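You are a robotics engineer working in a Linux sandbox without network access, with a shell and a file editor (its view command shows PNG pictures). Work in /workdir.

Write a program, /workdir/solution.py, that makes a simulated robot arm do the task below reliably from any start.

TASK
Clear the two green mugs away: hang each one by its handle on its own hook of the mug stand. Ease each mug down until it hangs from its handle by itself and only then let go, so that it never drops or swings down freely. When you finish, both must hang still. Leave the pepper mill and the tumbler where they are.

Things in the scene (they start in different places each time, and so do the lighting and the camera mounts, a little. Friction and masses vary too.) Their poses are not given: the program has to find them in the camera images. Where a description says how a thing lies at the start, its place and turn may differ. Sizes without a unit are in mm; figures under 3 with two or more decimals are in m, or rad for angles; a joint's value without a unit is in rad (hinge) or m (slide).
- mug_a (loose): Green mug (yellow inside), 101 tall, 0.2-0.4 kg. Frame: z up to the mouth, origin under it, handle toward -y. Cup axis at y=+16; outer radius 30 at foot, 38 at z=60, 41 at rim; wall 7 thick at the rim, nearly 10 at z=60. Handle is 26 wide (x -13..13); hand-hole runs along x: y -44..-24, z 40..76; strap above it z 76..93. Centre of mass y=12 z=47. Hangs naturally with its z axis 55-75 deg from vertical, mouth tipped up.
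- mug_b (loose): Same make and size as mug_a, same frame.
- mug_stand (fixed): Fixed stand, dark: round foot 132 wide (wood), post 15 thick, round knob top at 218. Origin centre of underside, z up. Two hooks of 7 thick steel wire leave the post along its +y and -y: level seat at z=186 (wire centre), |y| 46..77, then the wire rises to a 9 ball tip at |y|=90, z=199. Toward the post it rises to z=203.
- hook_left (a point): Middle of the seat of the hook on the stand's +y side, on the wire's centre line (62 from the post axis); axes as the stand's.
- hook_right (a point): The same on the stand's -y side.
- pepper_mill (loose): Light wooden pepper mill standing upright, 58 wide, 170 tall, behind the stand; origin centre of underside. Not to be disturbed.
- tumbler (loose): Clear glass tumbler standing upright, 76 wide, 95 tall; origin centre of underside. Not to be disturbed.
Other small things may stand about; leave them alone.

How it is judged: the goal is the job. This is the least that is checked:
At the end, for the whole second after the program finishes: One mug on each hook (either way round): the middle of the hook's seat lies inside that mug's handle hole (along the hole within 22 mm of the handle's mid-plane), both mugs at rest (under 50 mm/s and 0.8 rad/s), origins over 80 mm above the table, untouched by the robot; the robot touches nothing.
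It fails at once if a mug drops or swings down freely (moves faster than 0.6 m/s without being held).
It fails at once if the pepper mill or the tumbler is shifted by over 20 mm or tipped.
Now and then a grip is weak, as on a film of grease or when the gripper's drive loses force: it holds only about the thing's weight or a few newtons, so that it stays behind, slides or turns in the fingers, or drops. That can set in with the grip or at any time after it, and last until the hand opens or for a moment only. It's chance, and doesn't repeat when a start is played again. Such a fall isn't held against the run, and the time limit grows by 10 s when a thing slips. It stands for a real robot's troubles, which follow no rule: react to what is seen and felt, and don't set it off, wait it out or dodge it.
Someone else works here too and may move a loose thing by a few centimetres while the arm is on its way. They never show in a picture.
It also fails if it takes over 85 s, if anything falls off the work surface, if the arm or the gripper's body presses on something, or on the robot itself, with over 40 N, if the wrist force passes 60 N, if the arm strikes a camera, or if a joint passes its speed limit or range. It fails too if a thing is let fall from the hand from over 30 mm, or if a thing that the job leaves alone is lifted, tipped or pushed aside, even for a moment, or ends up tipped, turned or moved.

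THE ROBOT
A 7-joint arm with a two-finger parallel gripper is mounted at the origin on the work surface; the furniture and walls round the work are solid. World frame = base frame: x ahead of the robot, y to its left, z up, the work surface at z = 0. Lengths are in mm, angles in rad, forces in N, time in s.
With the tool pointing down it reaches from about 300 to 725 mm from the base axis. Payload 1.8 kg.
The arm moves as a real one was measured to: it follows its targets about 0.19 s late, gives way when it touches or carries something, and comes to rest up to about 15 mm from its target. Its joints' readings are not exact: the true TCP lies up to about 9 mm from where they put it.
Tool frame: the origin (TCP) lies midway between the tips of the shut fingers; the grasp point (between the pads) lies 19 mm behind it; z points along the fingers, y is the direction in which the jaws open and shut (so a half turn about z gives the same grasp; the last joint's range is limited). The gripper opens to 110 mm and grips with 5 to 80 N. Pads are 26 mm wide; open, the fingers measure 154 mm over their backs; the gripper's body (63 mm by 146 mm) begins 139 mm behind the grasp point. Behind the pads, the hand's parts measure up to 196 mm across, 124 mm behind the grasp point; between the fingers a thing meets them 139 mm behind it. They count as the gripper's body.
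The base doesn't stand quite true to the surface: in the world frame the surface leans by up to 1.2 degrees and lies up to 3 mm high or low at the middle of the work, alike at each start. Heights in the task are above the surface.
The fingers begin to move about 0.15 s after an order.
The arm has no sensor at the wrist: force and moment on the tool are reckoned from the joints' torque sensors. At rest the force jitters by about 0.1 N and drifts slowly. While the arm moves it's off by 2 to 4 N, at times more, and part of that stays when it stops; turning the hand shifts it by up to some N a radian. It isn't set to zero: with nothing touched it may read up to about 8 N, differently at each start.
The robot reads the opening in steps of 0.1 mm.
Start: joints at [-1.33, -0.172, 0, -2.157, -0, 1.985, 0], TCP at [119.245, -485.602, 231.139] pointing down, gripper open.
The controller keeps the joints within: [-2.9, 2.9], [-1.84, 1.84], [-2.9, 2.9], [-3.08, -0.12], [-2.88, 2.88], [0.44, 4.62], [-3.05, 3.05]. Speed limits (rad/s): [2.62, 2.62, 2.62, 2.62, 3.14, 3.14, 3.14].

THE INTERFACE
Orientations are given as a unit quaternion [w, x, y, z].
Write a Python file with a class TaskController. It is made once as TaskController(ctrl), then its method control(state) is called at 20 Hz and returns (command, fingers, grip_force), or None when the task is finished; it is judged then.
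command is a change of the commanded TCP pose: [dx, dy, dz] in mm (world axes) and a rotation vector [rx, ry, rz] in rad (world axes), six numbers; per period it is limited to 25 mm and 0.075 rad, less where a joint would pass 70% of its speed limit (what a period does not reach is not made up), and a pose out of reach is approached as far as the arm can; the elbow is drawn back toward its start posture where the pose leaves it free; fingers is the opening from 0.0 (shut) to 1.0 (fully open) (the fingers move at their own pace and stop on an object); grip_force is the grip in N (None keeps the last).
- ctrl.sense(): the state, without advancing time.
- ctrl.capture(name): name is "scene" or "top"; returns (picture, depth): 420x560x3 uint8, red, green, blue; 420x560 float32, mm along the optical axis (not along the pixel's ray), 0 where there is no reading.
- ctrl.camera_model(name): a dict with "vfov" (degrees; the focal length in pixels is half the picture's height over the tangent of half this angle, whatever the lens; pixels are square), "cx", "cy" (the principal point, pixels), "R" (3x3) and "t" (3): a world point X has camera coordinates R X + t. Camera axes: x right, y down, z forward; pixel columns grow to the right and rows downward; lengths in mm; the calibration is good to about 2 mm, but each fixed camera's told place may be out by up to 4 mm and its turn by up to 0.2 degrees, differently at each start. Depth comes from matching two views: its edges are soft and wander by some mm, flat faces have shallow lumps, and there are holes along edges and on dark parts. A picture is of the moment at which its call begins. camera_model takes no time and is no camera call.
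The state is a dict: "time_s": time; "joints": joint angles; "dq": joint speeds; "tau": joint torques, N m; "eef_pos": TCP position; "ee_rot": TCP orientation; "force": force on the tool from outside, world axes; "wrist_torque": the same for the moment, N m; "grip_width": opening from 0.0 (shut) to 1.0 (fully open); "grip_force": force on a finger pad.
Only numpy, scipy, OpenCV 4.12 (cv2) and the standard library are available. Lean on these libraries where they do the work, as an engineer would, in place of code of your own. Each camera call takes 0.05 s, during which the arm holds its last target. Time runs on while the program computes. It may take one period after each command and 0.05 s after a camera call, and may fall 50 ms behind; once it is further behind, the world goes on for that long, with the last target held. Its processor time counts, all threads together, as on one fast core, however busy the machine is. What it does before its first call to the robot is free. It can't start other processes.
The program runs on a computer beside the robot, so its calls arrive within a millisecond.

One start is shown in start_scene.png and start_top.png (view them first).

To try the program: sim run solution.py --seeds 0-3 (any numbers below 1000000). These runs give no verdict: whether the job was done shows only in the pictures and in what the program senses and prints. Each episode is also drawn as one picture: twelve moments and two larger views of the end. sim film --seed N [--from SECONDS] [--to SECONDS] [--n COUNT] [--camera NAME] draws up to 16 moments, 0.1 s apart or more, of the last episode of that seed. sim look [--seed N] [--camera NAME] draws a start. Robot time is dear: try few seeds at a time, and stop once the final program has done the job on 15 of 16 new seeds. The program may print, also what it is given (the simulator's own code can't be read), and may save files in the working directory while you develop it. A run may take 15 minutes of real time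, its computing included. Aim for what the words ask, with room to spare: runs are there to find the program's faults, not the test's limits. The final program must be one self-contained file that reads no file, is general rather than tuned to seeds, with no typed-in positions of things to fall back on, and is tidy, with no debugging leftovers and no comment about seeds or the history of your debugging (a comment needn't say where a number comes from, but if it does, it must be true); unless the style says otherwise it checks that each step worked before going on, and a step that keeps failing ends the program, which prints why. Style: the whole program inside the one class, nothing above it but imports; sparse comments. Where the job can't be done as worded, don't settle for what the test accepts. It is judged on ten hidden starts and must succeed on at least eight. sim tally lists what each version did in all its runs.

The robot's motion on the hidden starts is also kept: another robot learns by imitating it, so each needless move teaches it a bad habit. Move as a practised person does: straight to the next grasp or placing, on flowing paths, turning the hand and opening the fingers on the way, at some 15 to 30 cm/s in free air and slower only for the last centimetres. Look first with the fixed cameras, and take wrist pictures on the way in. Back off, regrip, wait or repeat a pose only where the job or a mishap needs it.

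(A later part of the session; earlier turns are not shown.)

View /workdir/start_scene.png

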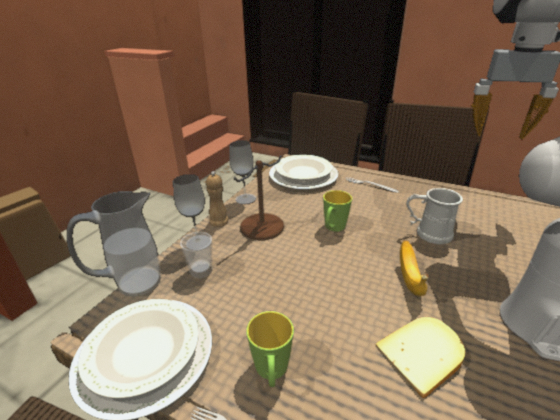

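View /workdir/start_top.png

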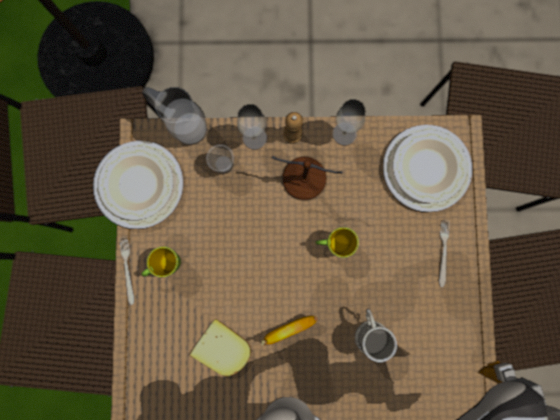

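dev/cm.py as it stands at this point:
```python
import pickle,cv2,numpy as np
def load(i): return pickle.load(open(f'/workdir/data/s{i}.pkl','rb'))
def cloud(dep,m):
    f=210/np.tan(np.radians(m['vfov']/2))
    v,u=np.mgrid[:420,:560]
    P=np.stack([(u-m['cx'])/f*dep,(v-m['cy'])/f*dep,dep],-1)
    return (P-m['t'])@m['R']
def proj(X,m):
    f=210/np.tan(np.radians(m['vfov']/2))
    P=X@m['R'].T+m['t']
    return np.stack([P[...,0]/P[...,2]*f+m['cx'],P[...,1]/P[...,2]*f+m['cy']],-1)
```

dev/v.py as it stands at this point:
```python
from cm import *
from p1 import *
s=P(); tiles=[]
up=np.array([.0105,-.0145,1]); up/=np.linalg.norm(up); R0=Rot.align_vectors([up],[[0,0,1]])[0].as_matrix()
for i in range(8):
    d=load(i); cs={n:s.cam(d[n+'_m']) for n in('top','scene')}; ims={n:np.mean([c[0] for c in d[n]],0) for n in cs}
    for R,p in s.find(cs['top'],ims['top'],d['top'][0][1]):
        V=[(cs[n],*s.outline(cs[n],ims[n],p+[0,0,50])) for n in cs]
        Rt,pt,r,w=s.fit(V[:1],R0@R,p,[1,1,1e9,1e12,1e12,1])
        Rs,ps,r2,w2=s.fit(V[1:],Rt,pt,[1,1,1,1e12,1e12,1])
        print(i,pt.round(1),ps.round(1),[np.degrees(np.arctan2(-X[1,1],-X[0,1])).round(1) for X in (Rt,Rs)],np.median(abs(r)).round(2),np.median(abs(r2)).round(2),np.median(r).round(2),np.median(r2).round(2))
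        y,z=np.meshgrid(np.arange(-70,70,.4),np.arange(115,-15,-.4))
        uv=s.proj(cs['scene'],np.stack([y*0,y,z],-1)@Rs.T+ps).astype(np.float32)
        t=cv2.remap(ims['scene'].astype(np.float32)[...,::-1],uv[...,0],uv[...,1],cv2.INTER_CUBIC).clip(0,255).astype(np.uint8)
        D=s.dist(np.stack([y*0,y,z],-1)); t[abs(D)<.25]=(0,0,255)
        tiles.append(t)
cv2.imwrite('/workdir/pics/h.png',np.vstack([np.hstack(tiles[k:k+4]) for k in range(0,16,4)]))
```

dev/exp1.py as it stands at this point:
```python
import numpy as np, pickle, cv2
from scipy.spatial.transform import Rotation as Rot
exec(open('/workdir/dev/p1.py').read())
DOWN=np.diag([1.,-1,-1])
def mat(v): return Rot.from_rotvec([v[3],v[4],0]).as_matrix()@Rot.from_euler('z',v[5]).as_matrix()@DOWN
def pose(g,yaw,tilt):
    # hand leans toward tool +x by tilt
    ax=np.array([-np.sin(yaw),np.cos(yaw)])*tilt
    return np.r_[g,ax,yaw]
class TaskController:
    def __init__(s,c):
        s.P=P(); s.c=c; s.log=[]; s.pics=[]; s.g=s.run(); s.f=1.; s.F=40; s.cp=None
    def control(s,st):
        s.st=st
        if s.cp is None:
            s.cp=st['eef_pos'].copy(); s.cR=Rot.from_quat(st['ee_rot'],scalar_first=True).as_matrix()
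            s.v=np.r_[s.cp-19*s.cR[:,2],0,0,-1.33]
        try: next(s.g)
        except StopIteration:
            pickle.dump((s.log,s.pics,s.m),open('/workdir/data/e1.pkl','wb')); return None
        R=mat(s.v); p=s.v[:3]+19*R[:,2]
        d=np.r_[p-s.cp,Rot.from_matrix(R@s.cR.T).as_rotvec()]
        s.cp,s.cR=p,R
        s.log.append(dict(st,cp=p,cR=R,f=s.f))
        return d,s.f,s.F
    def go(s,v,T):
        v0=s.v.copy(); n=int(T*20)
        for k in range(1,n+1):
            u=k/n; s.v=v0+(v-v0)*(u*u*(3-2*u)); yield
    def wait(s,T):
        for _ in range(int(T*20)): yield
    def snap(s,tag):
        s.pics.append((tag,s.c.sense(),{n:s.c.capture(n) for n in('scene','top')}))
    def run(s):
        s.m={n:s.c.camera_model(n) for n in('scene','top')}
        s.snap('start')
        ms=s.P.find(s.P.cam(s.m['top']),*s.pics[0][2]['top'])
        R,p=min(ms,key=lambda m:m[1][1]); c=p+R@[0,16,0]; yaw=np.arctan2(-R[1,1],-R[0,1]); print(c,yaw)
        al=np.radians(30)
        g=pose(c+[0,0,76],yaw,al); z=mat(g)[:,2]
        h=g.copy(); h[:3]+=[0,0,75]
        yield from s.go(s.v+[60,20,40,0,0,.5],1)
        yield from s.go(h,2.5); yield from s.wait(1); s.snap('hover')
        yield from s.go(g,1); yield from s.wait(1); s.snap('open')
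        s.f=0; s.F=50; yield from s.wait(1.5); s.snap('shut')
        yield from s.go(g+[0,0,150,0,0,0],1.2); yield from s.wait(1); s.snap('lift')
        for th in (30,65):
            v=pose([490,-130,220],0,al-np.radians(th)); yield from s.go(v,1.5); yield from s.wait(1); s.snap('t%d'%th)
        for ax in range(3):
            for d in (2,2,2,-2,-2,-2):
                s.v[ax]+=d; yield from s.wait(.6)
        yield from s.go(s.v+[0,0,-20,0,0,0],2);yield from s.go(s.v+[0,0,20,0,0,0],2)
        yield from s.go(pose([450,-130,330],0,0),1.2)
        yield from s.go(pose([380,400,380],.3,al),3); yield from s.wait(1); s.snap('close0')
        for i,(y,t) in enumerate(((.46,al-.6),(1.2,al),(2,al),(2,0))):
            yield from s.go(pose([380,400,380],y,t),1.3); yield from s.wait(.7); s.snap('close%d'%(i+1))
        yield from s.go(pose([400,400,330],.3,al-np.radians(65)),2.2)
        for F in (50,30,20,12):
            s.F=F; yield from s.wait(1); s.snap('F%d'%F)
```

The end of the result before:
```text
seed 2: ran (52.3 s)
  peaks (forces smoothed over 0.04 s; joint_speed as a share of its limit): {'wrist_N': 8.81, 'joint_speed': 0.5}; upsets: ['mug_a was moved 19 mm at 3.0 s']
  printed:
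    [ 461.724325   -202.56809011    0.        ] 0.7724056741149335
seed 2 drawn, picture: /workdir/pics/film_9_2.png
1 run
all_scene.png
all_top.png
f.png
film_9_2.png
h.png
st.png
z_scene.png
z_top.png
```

View /workdir/pics/film_9_2.png

```bash
cd /workdir; cat > dev/v.py <<'E'
from cm import *
from scipy.spatial.transform import Rotation as Rot
np.set_printoptions(precision=2,suppress=True,linewidth=200)
log,pics,M=pickle.load(open('/workdir/data/e1.pkl','rb'))
T=[]
for tag,st,im in pics[1:]:
    row=[]
    for n in ('scene','top'):
        u=proj(st['eef_pos'],M[n]); r=110 if (tag[0] in 'cF' and n=='scene') else 55
        t=cv2.getRectSubPix(im[n][0][...,::-1].copy(),(2*r,2*r),tuple(u)); t=cv2.resize(t,(300,300),interpolation=cv2.INTER_CUBIC)
        cv2.circle(t,(150,150),2,(0,0,255),-1); cv2.putText(t,tag,(5,20),0,.7,(255,255,255),2); row.append(t)
    T.append(np.hstack(row)); print(tag,st['time_s'],st['eef_pos'],st['grip_width']*110,st['grip_force'],st['force'],st['wrist_torque'],st['joints'])
cv2.imwrite('/workdir/pics/e.png',np.vstack([np.hstack(T[k:k+3]) for k in range(0,15,3)]))
for l in log[::3]:
    R=Rot.from_quat(l['ee_rot'],scalar_first=True).as_matrix()
    if l['time_s']<33: print('%.2f'%l['time_s'],l['cp'],l['eef_pos']-l['cp'],np.degrees(Rot.from_matrix(R@l['cR'].T).as_rotvec()),l['force'],'%.1f %.1f'%(l['grip_width']*110,l['grip_force']))
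E
python3 dev/v.py
```

View /workdir/pics/e.png

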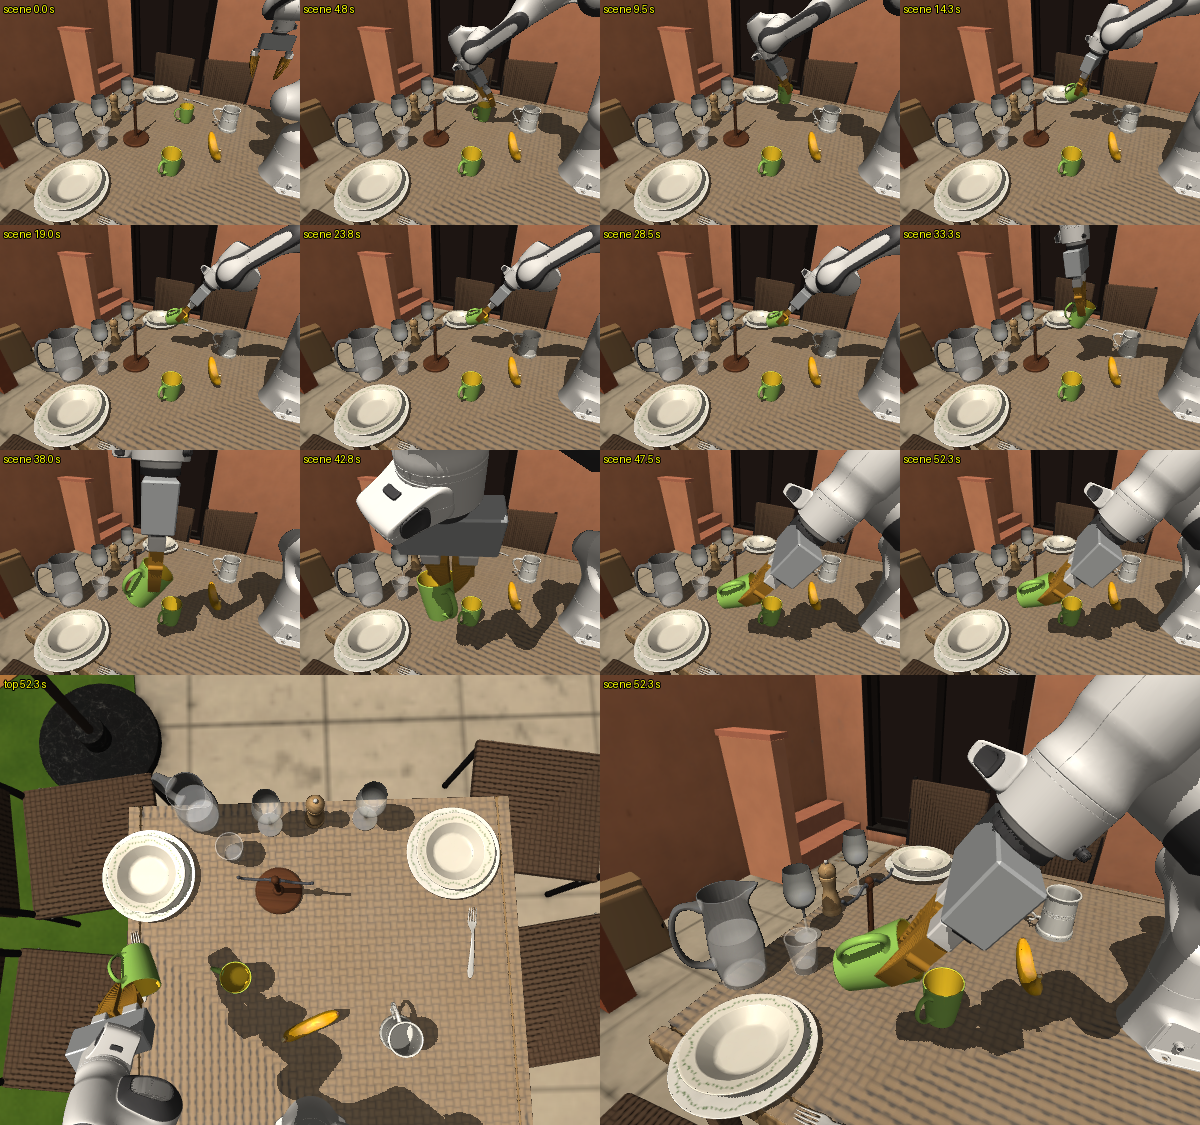

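```text
hover 4.6 [ 457.6  -209.12  130.79] 109.94823529411764 0.0 [ 0.09  2.86 -2.4 ] [ 0.78 -0.64  0.16] [-0.41  0.21  0.26 -2.   -0.48  1.84 -0.69]
open 6.7 [ 453.76 -211.66   63.89] 109.94823529411764 0.3427937778965884 [-2.22  1.74 -4.5 ] [ 1.03 -0.46 -0.1 ] [-0.23  0.32  0.06 -2.02 -0.48  1.95 -0.67]
shut 8.3 [ 457.58 -215.18   66.92] 7.971764705882352 47.919015340912665 [-1.94  1.81 -4.42] [ 0.61 -0.74  0.13] [-0.16  0.32 -0.02 -2.02 -0.47  1.97 -0.67]
lift 10.6 [ 460.86 -211.74  201.31] 7.764705882352941 48.173862010274604 [-1.79  1.28 -8.77] [ 1.42 -0.77 -0.03] [-0.12  0.14 -0.04 -1.9  -0.42  1.71 -0.79]
t30 13.2 [ 489.36 -132.96  194.37] 7.764705882352941 48.26199011349473 [-0.39 -0.53 -6.64] [ 0.4  -0.06 -0.03] [-0.18 -0.09 -0.07 -2.16 -0.02  2.04 -0.26]
t65 15.8 [ 498.47 -131.15  191.21] 7.764705882352941 48.38886697459316 [-1.59  1.38 -6.33] [ 0.33  1.75 -0.13] [-0.1  -0.49 -0.21 -2.81  0.26  2.87 -0.54]
close0 35.9 [373.89 396.6  355.99] 7.764705882352941 48.16471323667457 [ 0.42  0.76 -8.22] [ 0.91 -1.33  0.03] [ 0.55  0.78  0.35 -0.51  0.04  0.82  0.57]
close1 38.0 [376.57 400.51 353.79] 7.764705882352941 48.27430733185935 [-0.96  1.42 -6.02] [ 0.14  0.22 -0.04] [ 0.61 -0.09  0.2  -1.76  0.01  1.72  0.36]
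close2 40.1 [378.35 387.78 356.5 ] 7.764705882352941 48.17466940968785 [-2.4   1.46 -8.63] [ 1.58 -0.14  0.02] [ 0.91  0.75 -0.01 -0.52 -0.19  0.8  -0.36]
close3 42.2 [376.88 390.02 352.16] 7.764705882352941 48.17588587107451 [-4.09  1.24 -7.31] [1.17 0.74 0.25] [ 1.06  0.25 -0.   -1.36 -0.39  1.3  -0.95]
close4 44.3 [379.96 391.61 351.4 ] 7.764705882352941 48.25982173265771 [-1.91 -0.18 -6.98] [-0.19  0.21  0.03] [ 0.91 -0.02 -0.11 -1.68 -0.    1.63 -1.16]
F50 47.6 [405.54 399.12 298.75] 7.764705882352941 48.39157693312188 [-1.58  0.41 -6.52] [-0.13  1.83 -0.1 ] [ 0.63 -0.43  0.27 -2.45 -0.37  2.5   0.87]
F30 48.7 [407.33 397.95 299.84] 8.28235294117647 29.775431025900616 [-0.8   0.47 -6.7 ] [-0.1   1.86 -0.03] [ 0.64 -0.43  0.25 -2.45 -0.39  2.5   0.88]
F20 49.8 [407.34 398.01 300.31] 8.696470588235293 20.015759723314822 [-1.03  1.18 -7.52] [-0.09  1.85 -0.05] [ 0.66 -0.43  0.24 -2.45 -0.4   2.5   0.88]
F12 50.9 [407.34 398.08 300.62] 9.21411764705882 12.207004003897595 [-0.6   1.51 -6.81] [-0.14  1.85 -0.04] [ 0.67 -0.43  0.23 -2.45 -0.41  2.5   0.89]
0.00 [ 119.91 -485.94  232.3 ] [-0.43 -0.18 -0.29] [-0.12 -0.03 -0.19] [-0.17 -0.38 -3.72] 109.9 0.0
0.25 [ 125.71 -484.01  236.17] [-6.17 -2.1  -4.15] [-0.11 -0.03 -2.96] [-0.08 -0.79 -3.94] 109.9 0.0
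0.40 [ 136.38 -480.45  243.28] [-14.38  -5.16 -11.14] [-0.14 -0.01 -7.09] [-0.77 -0.78 -3.39] 109.9 0.0
0.55 [ 149.47 -476.09  252.01] [-18.89  -9.54 -17.36] [-0.43 -0.06 -9.77] [-1.73 -1.36 -3.72] 109.9 0.0
0.70 [ 162.57 -471.72  260.74] [-18.9  -11.89 -19.76] [ -0.6   -0.06 -10.62] [-0.2   0.33 -5.19] 109.9 0.0
0.85 [ 173.23 -468.17  267.85] [-15.44 -11.28 -17.65] [-0.67 -0.01 -9.61] [-1.56 -0.33 -3.96] 109.9 0.0
1.00 [ 179.04 -466.23  271.72] [ -8.68  -9.09 -12.23] [-0.79  0.01 -6.74] [-0.38 -0.58 -3.86] 109.9 0.0
1.15 [ 180.76 -464.89  271.35] [-1.64 -7.63 -5.31] [-0.81 -0.08 -3.34] [-0.61 -1.54 -3.22] 109.9 0.0
1.30 [ 187.18 -458.91  268.09] [ -4.44 -12.74   0.14] [-0.4  -0.63 -3.66] [-0.67  0.38 -3.32] 109.9 0.0
1.45 [ 198.35 -448.49  262.41] [-11.52 -21.42   5.69] [ 0.4  -1.54 -5.8 ] [-0.64 -1.41 -3.72] 109.9 0.0
1.60 [ 213.56 -434.3   254.7 ] [-15.94 -27.48  10.69] [ 1.62 -2.53 -8.12] [-1.24 -1.35 -2.94] 109.9 0.0
1.75 [ 232.11 -417.    245.32] [-20.28 -28.85  13.88] [  2.81  -2.93 -10.11] [-1.14 -2.48 -4.57] 109.9 0.0
1.90 [ 253.27 -397.27  234.65] [-22.94 -31.15  16.26] [  3.06  -3.44 -11.68] [-0.96  0.02 -2.94] 109.9 0.0
2.05 [ 276.33 -375.76  223.05] [-25.27 -32.53  17.6 ] [  2.9   -4.01 -12.85] [-0.82 -2.34 -3.91] 109.9 0.0
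2.20 [ 300.59 -353.14  210.89] [-27.62 -32.52  18.29] [  2.53  -4.54 -13.62] [-1.87 -0.62 -3.34] 109.9 0.0
2.35 [ 325.33 -330.06  198.53] [-30.32 -31.1   19.18] [  1.94  -5.04 -13.97] [-0.26 -0.49 -4.14] 109.9 0.0
2.50 [ 349.85 -307.2   186.34] [-34.04 -28.35  21.6 ] [  1.09  -5.49 -13.89] [-0.96  0.09 -4.77] 109.9 0.0
2.65 [ 373.42 -285.22  174.65] [-35.88 -26.21  22.38] [  0.2   -5.98 -13.33] [-0.48  0.75 -3.33] 109.9 0.0
2.80 [ 395.33 -264.78  163.82] [-36.67 -23.61  19.08] [ -0.51  -6.42 -12.27] [-1.31  0.86 -4.09] 109.9 0.0
2.95 [ 414.87 -246.56  154.19] [-32.46 -21.39  15.42] [ -0.93  -7.01 -10.73] [-1.13  0.92 -4.98] 109.9 0.0
3.10 [ 431.31 -231.22  146.11] [-28.91 -17.56  12.85] [-0.97 -6.65 -9.15] [-0.77  0.73 -4.36] 109.9 0.0
3.25 [ 443.95 -219.43  139.92] [-23.79 -12.72  10.24] [-0.83 -5.82 -7.37] [-0.8   0.59 -4.06] 109.9 0.0
3.40 [ 452.06 -211.87  135.95] [-16.75  -6.41   6.34] [-0.52 -4.62 -5.33] [-0.17  1.58 -4.63] 109.9 0.0
3.55 [ 454.92 -209.2   134.55] [-7.78  1.84  1.11] [-0.05 -3.1  -3.  ] [-1.43  1.15 -3.67] 109.9 0.0
3.70 [ 454.92 -209.2   134.55] [-0.43  7.36 -3.56] [ 0.36 -1.9  -1.31] [-1.53  1.37 -3.96] 109.9 0.0
3.85 [ 454.92 -209.2   134.55] [ 2.31  7.16 -5.41] [ 0.5  -1.48 -0.82] [-2.23  2.1  -2.65] 109.9 0.0
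4.00 [ 454.92 -209.2   134.55] [ 2.65  4.37 -4.88] [ 0.36 -1.35 -0.67] [-1.54  1.9  -3.35] 109.9 0.0
4.15 [ 454.92 -209.2   134.55] [ 2.78  2.58 -4.39] [ 0.17 -1.24 -0.56] [-1.07  1.24 -3.41] 109.9 0.0
4.30 [ 454.92 -209.2   134.55] [ 2.79  1.75 -4.19] [-0.04 -1.13 -0.45] [-0.76  1.64 -3.04] 109.9 0.0
4.45 [ 454.92 -209.2   134.55] [ 2.76  1.   -4.  ] [-0.24 -1.03 -0.36] [ 0.28  2.73 -2.57] 109.9 0.0
4.60 [ 454.92 -209.2   134.  ] [ 2.68  0.07 -3.22] [-0.42 -0.94 -0.28] [ 0.09  2.86 -2.4 ] 109.9 0.0
4.85 [ 454.92 -209.2   126.75] [ 2.58 -0.99  4.34] [-0.65 -0.82 -0.19] [ 0.61  2.56 -2.97] 109.9 0.0
5.00 [ 454.92 -209.2   113.41] [ 2.11 -1.67 17.32] [-0.79 -0.71 -0.21] [ 0.41  2.85 -3.06] 109.9 0.0
5.15 [ 454.92 -209.2    97.05] [ 0.11 -1.8  28.96] [-0.78 -0.15 -0.21] [-0.74  1.01 -2.5 ] 109.9 0.0
5.30 [ 454.92 -209.2    80.68] [ 0.13 -1.12 32.45] [-0.41  0.24  0.05] [-1.9   2.16 -2.95] 109.9 0.0
5.45 [ 454.92 -209.2    67.35] [ 0.07 -0.12 27.59] [0.12 0.47 0.26] [-1.77  1.83 -3.33] 109.9 0.6
5.60 [ 454.92 -209.2    60.09] [-1.57  0.69 18.82] [0.38 0.75 0.05] [-1.65  1.27 -3.58] 109.9 0.3
5.75 [ 454.92 -209.2    59.55] [-2.01  1.29  7.82] [ 0.51  0.87 -0.03] [-2.07  0.74 -2.73] 109.9 0.6
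5.90 [ 454.92 -209.2    59.55] [-2.05  1.21  3.29] [0.44 0.98 0.  ] [-2.55  1.84 -1.94] 109.9 0.5
6.05 [ 454.92 -209.2    59.55] [-1.91  0.64  3.35] [0.24 1.01 0.07] [-2.79  2.22 -2.57] 109.9 0.5
6.20 [ 454.92 -209.2    59.55] [-1.77 -0.06  3.6 ] [0.04 1.02 0.11] [-1.77  2.22 -2.99] 109.9 0.3
6.35 [ 454.92 -209.2    59.55] [-1.59 -0.96  3.85] [-0.15  1.01  0.13] [-1.35  1.35 -3.76] 109.9 0.3
6.50 [ 454.92 -209.2    59.55] [-1.42 -1.67  4.09] [-0.32  1.    0.16] [-2.47  1.49 -4.51] 109.9 0.3
6.65 [ 454.92 -209.2    59.55] [-1.2  -2.27  4.29] [-0.49  0.99  0.2 ] [-2.51  2.12 -4.21] 109.9 0.3
6.90 [ 454.92 -209.2    59.55] [-1.06 -3.02  4.48] [-0.7   0.99  0.25] [-1.72  2.18 -4.5 ] 109.9 0.4
7.05 [ 454.92 -209.2    59.55] [-0.7  -3.58  4.54] [-0.78  0.92  0.24] [-1.75  1.3  -4.04] 84.2 0.1
7.20 [ 454.92 -209.2    59.55] [ 0.22 -4.12  4.48] [-0.84  0.75  0.22] [-2.12  0.57 -4.73] 23.6 1.6
7.35 [ 454.92 -209.2    59.55] [ 2.62 -6.43  7.22] [-1.08  0.25  0.01] [-1.75  1.69 -2.86] 8.0 47.8
7.50 [ 454.92 -209.2    59.55] [ 2.78 -6.39  7.45] [-1.15  0.24  0.06] [-2.13  2.21 -4.4 ] 8.0 47.9
7.65 [ 454.92 -209.2    59.55] [ 2.66 -6.25  7.47] [-1.25  0.29  0.13] [-2.09  1.76 -4.6 ] 8.0 47.9
7.80 [ 454.92 -209.2    59.55] [ 2.66 -6.18  7.44] [-1.3   0.3   0.11] [-1.98  1.88 -4.77] 8.0 47.9
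7.95 [ 454.92 -209.2    59.55] [ 2.67 -6.13  7.44] [-1.33  0.28  0.06] [-1.96  1.65 -4.56] 8.0 47.9
8.10 [ 454.92 -209.2    59.55] [ 2.65 -6.05  7.4 ] [-1.35  0.26  0.01] [-1.76  1.6  -4.22] 8.0 47.9
8.25 [ 454.92 -209.2    59.55] [ 2.64 -5.99  7.36] [-1.37  0.24 -0.04] [-2.01  1.78 -4.33] 8.0 47.9
8.50 [ 454.92 -209.2    65.99] [ 2.64 -5.9   0.91] [-1.41  0.22 -0.09] [-1.47  1.48 -4.72] 8.0 47.9
8.65 [ 454.92 -209.2    82.98] [  2.55  -5.81 -16.06] [-1.41  0.22 -0.15] [-1.28  1.1  -4.72] 8.0 47.9
8.80 [ 454.92 -209.2   107.01] [  3.22  -4.64 -38.61] [-1.16  0.05 -0.2 ] [-0.84  0.07 -8.91] 7.8 48.2
8.95 [ 454.92 -209.2   134.55] [  4.73  -2.65 -56.61] [-0.71 -0.19 -0.08] [ -1.1    2.14 -11.15] 7.8 48.2
9.10 [ 454.92 -209.2   162.08] [  5.11  -2.79 -59.6 ] [-0.75 -0.09 -0.11] [-1.1   2.42 -8.05] 7.8 48.2
9.25 [ 454.92 -209.2   186.11] [  6.02  -3.14 -52.13] [-0.85 -0.24 -0.11] [-0.5   1.57 -9.23] 7.8 48.2
9.40 [ 454.92 -209.2   203.1 ] [  6.18  -3.12 -39.47] [-0.89 -0.45 -0.09] [-1.98  1.2  -8.33] 7.8 48.2
9.55 [ 454.92 -209.2   209.55] [  5.88  -2.93 -23.32] [-0.89 -0.61 -0.06] [-2.5   1.12 -6.94] 7.8 48.2
9.70 [ 454.92 -209.2   209.55] [  6.02  -2.76 -10.62] [-0.86 -0.76 -0.02] [-1.64  1.78 -6.8 ] 7.8 48.2
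9.85 [ 454.92 -209.2   209.55] [ 6.27 -2.66 -8.21] [-0.81 -0.81  0.02] [-1.87  1.68 -8.61] 7.8 48.2
10.00 [ 454.92 -209.2   209.55] [ 6.02 -2.56 -8.25] [-0.78 -0.78  0.  ] [-1.75  1.47 -8.64] 7.8 48.2
10.15 [ 454.92 -209.2   209.55] [ 5.94 -2.57 -8.25] [-0.77 -0.77 -0.  ] [-1.62  1.4  -8.68] 7.8 48.2
10.30 [ 454.92 -209.2   209.55] [ 5.94 -2.55 -8.24] [-0.77 -0.77 -0.  ] [-1.61  1.37 -8.71] 7.8 48.2
10.45 [ 454.92 -209.2   209.55] [ 5.93 -2.53 -8.25] [-0.77 -0.76 -0.  ] [-1.67  1.39 -8.79] 7.8 48.2
10.60 [ 455.03 -208.94  209.51] [ 5.83 -2.8  -8.2 ] [-0.79 -0.64  0.12] [-1.79  1.28 -8.77] 7.8 48.2
10.85 [ 456.6  -205.38  209.02] [ 4.23 -6.23 -7.77] [-1.02  1.02  1.84] [-1.66  0.92 -8.7 ] 7.8 48.2
11.00 [ 459.69 -198.34  208.08] [  0.58 -11.42  -7.83] [-1.19  4.1   4.92] [-0.93 -0.3  -8.36] 7.8 48.2
11.15 [ 463.91 -188.77  206.86] [ -3.9  -15.99  -7.05] [-1.56  7.13  7.42] [-1.61  1.58 -8.38] 7.8 48.2
11.30 [ 468.85 -177.59  205.52] [ -2.81 -19.19  -4.94] [-2.21  8.52  9.37] [-0.9   0.73 -6.73] 7.8 48.2
11.45 [ 474.1  -165.76  204.23] [ -0.81 -20.58  -3.88] [-2.96  8.7  10.7 ] [-2.37 -0.03 -7.45] 7.8 48.2
11.60 [ 479.22 -154.22  203.07] [ -0.39 -20.62  -3.78] [-3.53  8.24 11.14] [-1.47  1.43 -7.43] 7.8 48.2
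11.75 [ 483.79 -143.95  202.13] [ -0.46 -19.66  -4.1 ] [-3.77  7.3  10.62] [ 0.19  0.52 -6.14] 7.8 48.2
11.90 [ 487.38 -135.89  201.46] [ -0.36 -17.08  -4.66] [-3.56  6.04  9.16] [-0.8   0.   -6.39] 7.8 48.2
12.05 [ 489.55 -131.01  201.08] [  0.1  -12.64  -5.39] [-2.78  4.58  6.77] [ 0.09 -0.21 -7.62] 7.8 48.2
12.20 [ 490. -130.  201.] [ 0.82 -6.76 -6.15] [-1.48  2.99  3.63] [-0.62 -0.08 -7.34] 7.8 48.3
12.35 [ 490. -130.  201.] [ 0.25 -3.46 -6.51] [-0.69  2.18  1.79] [ 0.66 -0.47 -6.79] 7.8 48.3
12.50 [ 490. -130.  201.] [-0.57 -2.69 -6.54] [-0.46  2.    1.24] [ 0.42 -0.57 -7.1 ] 7.8 48.3
12.65 [ 490. -130.  201.] [-0.61 -2.71 -6.63] [-0.39  1.95  1.08] [ 0.04 -0.62 -6.87] 7.8 48.3
12.80 [ 490. -130.  201.] [-0.64 -2.96 -6.66] [-0.36  1.93  1.  ] [ 0.06 -0.41 -6.92] 7.8 48.3
12.95 [ 490. -130.  201.] [-0.68 -3.09 -6.66] [-0.35  1.92  0.96] [-0.1  -0.69 -6.58] 7.8 48.3
13.10 [ 490. -130.  201.] [-0.66 -3.04 -6.65] [-0.34  1.92  0.95] [-0.13 -0.58 -6.53] 7.8 48.3
13.35 [ 490.15 -130.    201.  ] [-0.77 -2.92 -6.63] [-0.34  2.37  0.94] [-0.44 -0.72 -6.66] 7.8 48.3
13.50 [ 490.86 -130.    201.02] [-0.78 -3.   -6.79] [-0.36  4.34  0.89] [-0.97 -0.13 -6.16] 7.8 48.3
13.65 [ 492.03 -130.    201.11] [ 1.84 -3.43 -7.71] [-0.41  6.56  0.63] [ 0.94  1.79 -7.07] 7.8 48.3
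13.80 [ 493.52 -130.    201.33] [ 5.14 -3.9  -9.05] [-0.44  8.37  0.06] [ 0.27  0.83 -7.59] 7.8 48.3
13.95 [ 495.16 -130.    201.71] [ 7.53 -3.65 -9.84] [-0.4   9.56 -0.29] [-0.69  1.06 -6.95] 7.8 48.3
14.10 [ 496.8  -130.    202.26] [  8.56  -3.05 -10.18] [-0.32 10.07 -0.35] [-0.85  1.2  -6.55] 7.8 48.3
14.25 [ 498.31 -130.    202.91] [  8.01  -3.53 -10.62] [-0.24  9.94 -0.4 ] [-0.11  1.08 -6.62] 7.8 48.3
14.40 [ 499.55 -130.    203.57] [  5.89  -5.91 -11.48] [-0.3   9.21 -0.55] [-0.35  1.48 -5.05] 7.8 48.3
14.55 [ 500.43 -130.    204.12] [  3.54  -7.05 -12.5 ] [-0.33  7.83 -0.64] [-0.59  1.54 -6.22] 7.8 48.4
14.70 [ 500.87 -130.    204.41] [  1.49  -6.2  -13.42] [-0.3   5.81 -0.62] [ 0.15  0.04 -7.2 ] 7.8 48.4
14.85 [ 500.9  -130.    204.44] [ -0.56  -4.41 -14.29] [-0.19  3.66 -0.52] [-1.02  0.43 -6.79] 7.8 48.4
15.00 [ 500.9  -130.    204.44] [ -2.57  -2.34 -14.86] [-0.01  2.91 -0.39] [-0.95  1.42 -6.47] 7.8 48.4
15.15 [ 500.9  -130.    204.44] [ -2.7   -1.32 -13.89] [ 0.07  2.72 -0.32] [-1.84  1.22 -6.11] 7.8 48.4
15.30 [ 500.9  -130.    204.44] [ -2.45  -1.14 -13.26] [ 0.07  2.64 -0.3 ] [-1.51  1.26 -6.62] 7.8 48.4
15.45 [ 500.9  -130.    204.44] [ -2.44  -1.14 -13.25] [ 0.08  2.64 -0.3 ] [-1.48  1.21 -6.4 ] 7.8 48.4
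15.60 [ 500.9  -130.    204.44] [ -2.44  -1.15 -13.23] [ 0.09  2.63 -0.3 ] [-1.73  1.35 -6.39] 7.8 48.4
15.75 [ 500.9  -130.    204.44] [ -2.44  -1.15 -13.23] [ 0.09  2.63 -0.3 ] [-1.75  1.33 -6.41] 7.8 48.4
16.00 [ 502.9  -130.    204.44] [ -4.41  -1.14 -13.21] [ 0.1   2.62 -0.3 ] [-1.83  1.38 -6.35] 7.8 48.4
16.15 [ 502.9  -130.    204.44] [ -3.95  -0.73 -12.88] [ 0.11  2.54 -0.29] [-1.75  1.34 -6.36] 7.9 48.4
16.30 [ 502.9  -130.    204.44] [ -3.78  -0.37 -12.81] [ 0.13  2.52 -0.27] [-1.12  0.96 -6.31] 7.9 48.4
16.45 [ 502.9  -130.    204.44] [ -3.77  -0.34 -12.81] [ 0.14  2.52 -0.27] [-1.18  1.03 -6.45] 7.9 48.4
16.60 [ 504.9  -130.    204.44] [ -5.75  -0.32 -12.79] [ 0.14  2.51 -0.27] [-1.3   1.   -6.43] 7.9 48.4
16.75 [ 504.9  -130.    204.44] [ -5.26   0.1  -12.43] [ 0.16  2.43 -0.26] [-1.14  0.22 -6.82] 7.9 48.4
16.90 [ 504.9  -130.    204.44] [ -5.07   0.45 -12.34] [ 0.17  2.4  -0.24] [-1.41 -0.04 -6.8 ] 7.9 48.4
17.05 [ 504.9  -130.    204.44] [ -5.06   0.49 -12.33] [ 0.18  2.4  -0.24] [-1.45 -0.17 -6.89] 7.9 48.4
17.20 [ 506.9  -130.    204.44] [ -7.05   0.5  -12.34] [ 0.18  2.4  -0.24] [-1.46 -0.13 -6.95] 7.9 48.4
17.35 [ 506.9  -130.    204.44] [ -6.56   0.9  -11.97] [ 0.19  2.31 -0.23] [-1.59  0.22 -6.66] 7.9 48.4
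17.50 [ 506.9  -130.    204.44] [ -6.37   1.26 -11.89] [ 0.21  2.29 -0.21] [-1.25 -0.06 -7.48] 7.9 48.4
17.65 [ 506.9  -130.    204.44] [ -6.35   1.29 -11.87] [ 0.22  2.28 -0.21] [-1.22 -0.13 -7.48] 7.9 48.4
17.80 [ 504.9  -130.    204.44] [ -4.36   1.31 -11.88] [ 0.22  2.28 -0.21] [-1.34 -0.11 -7.43] 7.9 48.4
17.95 [ 504.9  -130.    204.44] [ -4.37   1.28 -11.88] [ 0.22  2.28 -0.21] [-1.51 -0.08 -7.45] 7.9 48.4
18.10 [ 504.9  -130.    204.44] [ -4.36   1.29 -11.88] [ 0.21  2.28 -0.2 ] [-1.39  0.04 -7.42] 7.9 48.4
18.25 [ 504.9  -130.    204.44] [ -4.36   1.3  -11.87] [ 0.21  2.28 -0.2 ] [-1.32  0.06 -7.2 ] 7.9 48.4
18.40 [ 502.9  -130.    204.44] [ -2.37   1.3  -11.89] [ 0.21  2.29 -0.2 ] [-1.29  0.15 -7.33] 7.9 48.4
18.55 [ 502.9  -130.    204.44] [ -2.36   1.29 -11.87] [ 0.21  2.28 -0.2 ] [-1.46  0.2  -7.39] 7.9 48.4
18.70 [ 502.9  -130.    204.44] [ -2.35   1.28 -11.87] [ 0.21  2.28 -0.19] [-1.36  0.01 -7.31] 7.9 48.4
18.85 [ 502.9  -130.    204.44] [ -2.36   1.28 -11.87] [ 0.2   2.28 -0.19] [-1.31  0.12 -7.31] 7.9 48.4
19.00 [ 500.9  -130.    204.44] [ -0.37   1.3  -11.89] [ 0.2   2.28 -0.19] [-1.45  0.18 -7.33] 7.9 48.4
19.15 [ 500.9  -130.    204.44] [ -0.45   1.25 -11.98] [ 0.2   2.29 -0.19] [-1.46  0.4  -7.34] 7.9 48.4
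19.30 [ 500.9  -130.    204.44] [ -0.51   1.25 -12.06] [ 0.21  2.3  -0.19] [-1.25  0.6  -7.24] 7.9 48.4
19.45 [ 500.9  -130.    204.44] [ -0.52   1.24 -12.06] [ 0.21  2.3  -0.19] [-1.13  0.55 -7.16] 7.9 48.4
19.60 [ 500.9  -128.    204.44] [ -0.53  -0.75 -12.08] [ 0.2   2.3  -0.18] [-1.26  0.63 -7.16] 7.9 48.4
19.75 [ 500.9  -128.    204.44] [ -0.77  -0.66 -12.41] [ 0.21  2.33 -0.18] [-0.87  0.31 -7.29] 7.9 48.4
19.90 [ 500.9  -128.    204.44] [ -0.95  -0.58 -12.65] [ 0.22  2.35 -0.18] [-0.88  0.58 -7.33] 7.9 48.4
20.05 [ 500.9  -128.    204.44] [ -0.97  -0.57 -12.69] [ 0.22  2.36 -0.18] [-0.71  0.53 -7.31] 7.9 48.4
20.20 [ 500.9  -126.    204.44] [ -0.99  -2.57 -12.7 ] [ 0.22  2.36 -0.18] [-0.82  0.64 -7.36] 7.9 48.4
20.35 [ 500.9  -126.    204.44] [ -1.21  -2.45 -12.95] [ 0.23  2.38 -0.17] [-0.8   0.44 -7.43] 7.9 48.4
20.50 [ 500.9  -126.    204.44] [ -1.4   -2.36 -13.16] [ 0.24  2.4  -0.17] [-0.52  0.53 -7.41] 7.9 48.4
20.65 [ 500.9  -126.    204.44] [ -1.43  -2.36 -13.15] [ 0.24  2.4  -0.17] [-0.58  0.41 -7.57] 7.9 48.4
20.80 [ 500.9  -124.    204.44] [ -1.4   -4.34 -13.1 ] [ 0.23  2.39 -0.17] [-0.61  0.07 -7.39] 7.9 48.4
20.95 [ 500.9  -124.    204.44] [ -1.4   -3.17 -13.18] [ 0.17  2.41 -0.03] [-0.86  0.73 -7.37] 7.9 48.4
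21.10 [ 500.9  -124.    204.44] [ -1.48  -2.42 -13.22] [0.13 2.42 0.06] [-0.36  1.69 -7.42] 7.9 48.4
21.25 [ 500.9  -124.    204.44] [ -1.54  -2.38 -13.19] [0.14 2.41 0.06] [-0.64  1.4  -7.37] 7.9 48.4
21.40 [ 500.9  -126.    204.44] [ -1.52  -0.38 -13.14] [0.13 2.4  0.06] [-0.52  1.46 -7.5 ] 7.9 48.4
21.55 [ 500.9  -126.    204.44] [ -1.52  -0.38 -13.14] [0.13 2.4  0.06] [-0.55  1.47 -7.32] 7.9 48.4
21.70 [ 500.9  -126.    204.44] [ -1.52  -0.37 -13.15] [0.13 2.41 0.06] [-0.6   1.42 -7.19] 7.9 48.4
21.85 [ 500.9  -126.    204.44] [ -1.53  -0.38 -13.16] [0.13 2.41 0.06] [-0.61  1.36 -7.31] 7.9 48.4
22.00 [ 500.9  -128.    204.44] [ -1.52   1.63 -13.15] [0.13 2.4  0.06] [-0.55  1.32 -7.28] 7.9 48.4
22.15 [ 500.9  -128.    204.44] [ -1.52   1.62 -13.14] [0.13 2.4  0.06] [-0.5   1.35 -7.36] 7.9 48.4
22.30 [ 500.9  -128.    204.44] [ -1.53   1.63 -13.15] [0.14 2.41 0.06] [-0.39  1.43 -7.3 ] 7.9 48.4
22.45 [ 500.9  -128.    204.44] [ -1.52   1.63 -13.14] [0.13 2.4  0.06] [-0.5   1.45 -7.28] 7.9 48.4
22.60 [ 500.9  -130.    204.44] [ -1.54   3.61 -13.16] [0.14 2.41 0.06] [-0.59  1.44 -7.52] 7.9 48.4
22.75 [ 500.9  -130.    204.44] [ -1.87   2.41 -13.27] [ 0.22  2.4  -0.09] [-0.44  1.06 -6.25] 7.9 48.4
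22.90 [ 500.9  -130.    204.44] [ -2.06   1.74 -13.35] [ 0.26  2.39 -0.16] [-0.6   1.77 -6.25] 7.9 48.4
23.05 [ 500.9  -130.    204.44] [ -2.06   1.71 -13.32] [ 0.26  2.39 -0.17] [-0.67  1.84 -6.06] 7.9 48.4
23.20 [ 500.9  -130.    206.44] [ -2.07   1.72 -15.34] [ 0.26  2.39 -0.17] [-0.56  1.88 -6.02] 7.9 48.4
23.35 [ 500.9  -130.    206.44] [ -1.89   1.69 -14.72] [ 0.25  2.32 -0.17] [-1.01  2.1  -6.24] 7.9 48.4
23.50 [ 500.9  -130.    206.44] [ -1.7    1.69 -14.05] [ 0.24  2.25 -0.16] [-1.67  1.19 -5.72] 7.9 48.4
23.65 [ 500.9  -130.    206.44] [ -1.66   1.68 -13.84] [ 0.24  2.22 -0.17] [-1.4   1.53 -5.94] 7.9 48.4
23.80 [ 500.9  -130.    208.44] [ -1.64   1.67 -15.81] [ 0.24  2.22 -0.17] [-1.41  1.34 -6.01] 7.9 48.4
23.95 [ 500.9  -130.    208.44] [ -1.41   1.66 -14.95] [ 0.23  2.12 -0.17] [-0.91  2.01 -5.52] 7.9 48.4
24.10 [ 500.9  -130.    208.44] [ -1.14   1.64 -13.99] [ 0.22  2.02 -0.16] [-0.99  1.75 -5.66] 7.9 48.4
24.25 [ 500.9  -130.    208.44] [ -1.07   1.62 -13.7 ] [ 0.22  1.98 -0.17] [-0.41  1.89 -5.73] 7.9 48.4
24.40 [ 500.9  -130.    210.44] [ -1.08   1.62 -15.71] [ 0.22  1.98 -0.17] [-0.51  1.68 -5.85] 7.9 48.4
24.55 [ 500.9  -130.    210.44] [ -0.85   1.61 -14.86] [ 0.21  1.89 -0.17] [-0.28  1.61 -5.76] 7.9 48.4
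24.70 [ 500.9  -130.    210.44] [ -0.6    1.57 -13.94] [ 0.2   1.79 -0.17] [-0.3   0.86 -5.85] 7.9 48.4
24.85 [ 500.9  -130.    210.44] [ -0.52   1.57 -13.66] [ 0.2   1.76 -0.17] [-0.96  0.6  -5.8 ] 7.9 48.4
25.00 [ 500.9  -130.    208.44] [ -0.53   1.56 -11.66] [ 0.2   1.76 -0.17] [-0.87  0.76 -5.74] 7.9 48.4
25.15 [ 500.9  -130.    208.44] [ -0.53   1.55 -11.66] [ 0.2   1.76 -0.17] [-0.83  0.72 -6.  ] 7.9 48.4
25.30 [ 500.9  -130.    208.44] [ -0.52   1.56 -11.65] [ 0.2   1.75 -0.17] [-0.81  0.66 -6.06] 7.9 48.4
25.45 [ 500.9  -130.    208.44] [ -0.52   1.55 -11.64] [ 0.2   1.75 -0.17] [-0.88  0.71 -6.04] 7.9 48.4
25.60 [ 500.9  -130.    206.44] [-0.52  1.58 -9.65] [ 0.2   1.76 -0.17] [-0.88  0.46 -5.87] 7.9 48.4
25.75 [ 500.9  -130.    206.44] [-0.53  1.57 -9.67] [ 0.2   1.76 -0.17] [-1.05  0.57 -5.85] 7.9 48.4
25.90 [ 500.9  -130.    206.44] [-0.54  1.58 -9.68] [ 0.2   1.76 -0.17] [-0.71  0.47 -5.99] 7.9 48.4
26.05 [ 500.9  -130.    206.44] [-0.55  1.56 -9.69] [ 0.2   1.76 -0.17] [-0.58  0.63 -5.81] 7.9 48.4
26.20 [ 500.9  -130.    204.44] [-0.56  1.58 -7.7 ] [ 0.2   1.76 -0.17] [-0.64  0.43 -5.73] 7.9 48.4
26.35 [ 500.9  -130.    204.44] [-1.25  1.88 -8.66] [ 0.24  1.84 -0.15] [-1.15  0.39 -6.5 ] 7.9 48.4
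26.50 [ 500.9  -130.    204.44] [-1.79  2.14 -9.44] [ 0.26  1.91 -0.14] [-1.27  0.1  -6.79] 7.9 48.4
26.65 [ 500.9  -130.    204.44] [-1.85  2.16 -9.52] [ 0.26  1.92 -0.14] [-1.39 -0.56 -6.8 ] 7.9 48.4
26.80 [ 500.9  -130.    204.12] [-1.85  2.16 -9.2 ] [ 0.26  1.92 -0.14] [-1.44 -0.48 -6.76] 7.9 48.4
26.95 [ 500.9  -130.    203.22] [-1.85  2.17 -8.31] [ 0.27  1.92 -0.14] [-1.48 -0.61 -6.61] 7.9 48.4
27.10 [ 500.9  -130.    201.85] [-2.06  2.25 -7.22] [ 0.28  1.93 -0.13] [-1.5  -0.59 -6.6 ] 7.9 48.4
27.25 [ 500.9  -130.    200.12] [-2.69  2.48 -6.36] [ 0.32  2.   -0.1 ] [-1.24 -0.47 -6.42] 7.9 48.4
27.40 [ 500.9  -130.    198.11] [-3.68  2.4  -5.61] [ 0.37  2.09 -0.09] [-1.36 -0.22 -5.9 ] 7.9 48.4
27.55 [ 500.9  -130.    195.93] [-4.54  1.76 -4.71] [ 0.35  2.07 -0.12] [-1.28 -0.49 -5.58] 7.9 48.4
27.70 [ 500.9  -130.    193.69] [-5.    1.39 -4.18] [ 0.34  2.03 -0.15] [-0.83  0.68 -5.36] 7.9 48.4
27.85 [ 500.9  -130.    191.48] [-5.09  1.51 -4.14] [ 0.35  2.02 -0.14] [-1.1   0.23 -5.43] 7.9 48.4
28.00 [ 500.9 -130.   189.4] [-5.05  1.69 -4.38] [ 0.36  2.01 -0.12] [-0.45  0.93 -5.67] 7.9 48.4
28.15 [ 500.9  -130.    187.56] [-4.99  1.77 -4.77] [ 0.37  2.01 -0.11] [ 0.23  1.64 -5.46] 7.9 48.4
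28.30 [ 500.9  -130.    186.06] [-4.94  1.8  -5.31] [ 0.39  2.02 -0.11] [-0.81  0.72 -5.49] 7.9 48.4
28.45 [ 500.9 -130.   185. ] [-4.9   1.84 -5.98] [ 0.4   2.02 -0.1 ] [-0.48  0.69 -5.47] 7.9 48.4
28.60 [ 500.9  -130.    184.47] [-4.85  1.89 -6.84] [ 0.4   2.03 -0.09] [-0.23  0.43 -5.53] 7.9 48.4
28.75 [ 500.9  -130.    184.58] [-4.8   1.93 -7.85] [ 0.41  2.04 -0.08] [ 0.36  0.07 -5.16] 7.9 48.4
28.90 [ 500.9 -130.   185.3] [-4.79  1.97 -8.94] [ 0.41  2.05 -0.08] [ 0.48  0.12 -4.59] 7.9 48.4
29.05 [ 500.9  -130.    186.52] [ -4.79   1.96 -10.16] [ 0.41  2.05 -0.08] [ 0.52  0.12 -4.6 ] 7.9 48.4
29.20 [ 500.9  -130.    188.14] [ -4.78   1.95 -11.78] [ 0.41  2.05 -0.08] [ 0.5  -0.01 -4.52] 7.9 48.4
29.35 [ 500.9  -130.    190.07] [ -4.79   1.95 -13.72] [ 0.41  2.05 -0.08] [ 0.39  0.11 -4.59] 7.9 48.4
29.50 [ 500.9 -130.   192.2] [ -4.77   1.95 -15.82] [ 0.41  2.05 -0.08] [ 0.4   0.06 -4.6 ] 7.9 48.4
29.65 [ 500.9  -130.    194.44] [ -4.77   1.94 -18.05] [ 0.41  2.05 -0.08] [ 0.43 -0.1  -4.44] 7.9 48.4
29.80 [ 500.9  -130.    196.67] [ -4.44   1.91 -19.6 ] [ 0.4   1.98 -0.07] [-0.36 -0.19 -5.02] 7.9 48.4
29.95 [ 500.9 -130.   198.8] [ -3.26   2.12 -19.45] [ 0.33  1.74 -0.01] [-1.28 -0.14 -6.01] 7.9 48.4
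30.10 [ 500.9  -130.    200.73] [ -1.98   2.05 -18.51] [0.2  1.46 0.03] [-1.    0.39 -7.22] 7.9 48.4
30.25 [ 500.9  -130.    202.36] [ -1.09   1.47 -17.54] [0.07 1.2  0.01] [-1.43  1.28 -6.63] 7.9 48.4
30.40 [ 500.9  -130.    203.58] [ -0.44   0.8  -16.59] [-0.05  0.99 -0.02] [-1.43  1.17 -6.85] 7.9 48.4
30.55 [ 500.9  -130.    204.29] [  0.08   0.34 -15.59] [-0.15  0.82 -0.04] [-1.63  0.93 -7.49] 7.9 48.4
30.70 [ 500.65 -130.    204.96] [  0.58   0.15 -15.13] [-0.19  0.55 -0.04] [-1.65  0.87 -7.52] 7.9 48.4
30.85 [ 497.22 -130.    212.11] [  3.83   0.34 -21.84] [-0.17 -1.81 -0.  ] [-1.41  0.46 -7.77] 7.9 48.4
31.00 [ 490.64 -130.    225.81] [  7.26   2.96 -35.11] [ 0.2  -4.92  0.4 ] [-1.46 -0.51 -7.48] 7.9 48.4
31.15 [ 482.02 -130.    243.74] [  9.96   6.8  -45.17] [ 0.8  -7.29  0.85] [-1.19  0.23 -8.96] 7.9 48.4
31.30 [ 472.52 -130.    263.53] [ 11.46   9.14 -46.68] [ 1.21 -8.88  1.09] [ 0.36  0.93 -7.55] 7.9 48.4
31.45 [ 463.37 -130.    282.72] [  8.84  10.59 -40.61] [ 1.33 -9.59  1.13] [-0.11  1.08 -7.73] 7.8 48.4
31.60 [ 455.79 -130.    298.71] [  4.03  11.23 -31.22] [ 1.23 -9.09  1.04] [-0.48  1.33 -6.76] 7.8 48.3
31.75 [ 451.02 -130.    308.84] [  0.24  10.94 -21.57] [ 1.09 -7.04  0.94] [-0.87  1.39 -6.61] 7.8 48.3
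31.90 [ 449.93 -129.57  311.04] [ -1.62   9.3  -11.49] [ 1.02 -3.64  0.86] [-0.82  1.21 -7.02] 7.8 48.3
32.05 [ 448.99 -123.28  311.64] [ 2.11  1.17 -7.84] [ 1.1 -1.9  0.6] [-1.01  1.31 -6.83] 7.8 48.3
32.20 [ 447.01 -110.15  312.89] [  6.33 -11.46 -10.4 ] [ 1.33 -1.77  0.19] [-1.07  0.14 -7.11] 7.8 48.3
32.35 [444.11 -90.96 314.72] [  7.41 -23.12 -12.97] [ 1.58 -1.95 -0.25] [-0.17 -0.48 -6.97] 7.8 48.3
32.50 [440.42 -66.49 317.06] [  8.66 -32.67 -14.15] [ 1.76 -2.21 -0.61] [-1.07 -1.62 -6.71] 7.8 48.3
32.65 [436.06 -37.55 319.85] [ 10.22 -39.37 -14.92] [ 1.89 -2.52 -0.84] [ 0.14  0.19 -7.44] 7.8 48.3
32.80 [431.14  -4.91 323.01] [ 10.64 -44.55 -15.2 ] [ 1.88 -2.84 -1.  ] [-0.41 -0.25 -7.54] 7.8 48.3
32.95 [425.78  30.62 326.48] [  9.43 -49.55 -14.68] [ 1.67 -3.22 -1.1 ] [-0.8   0.25 -6.62] 7.8 48.3
```

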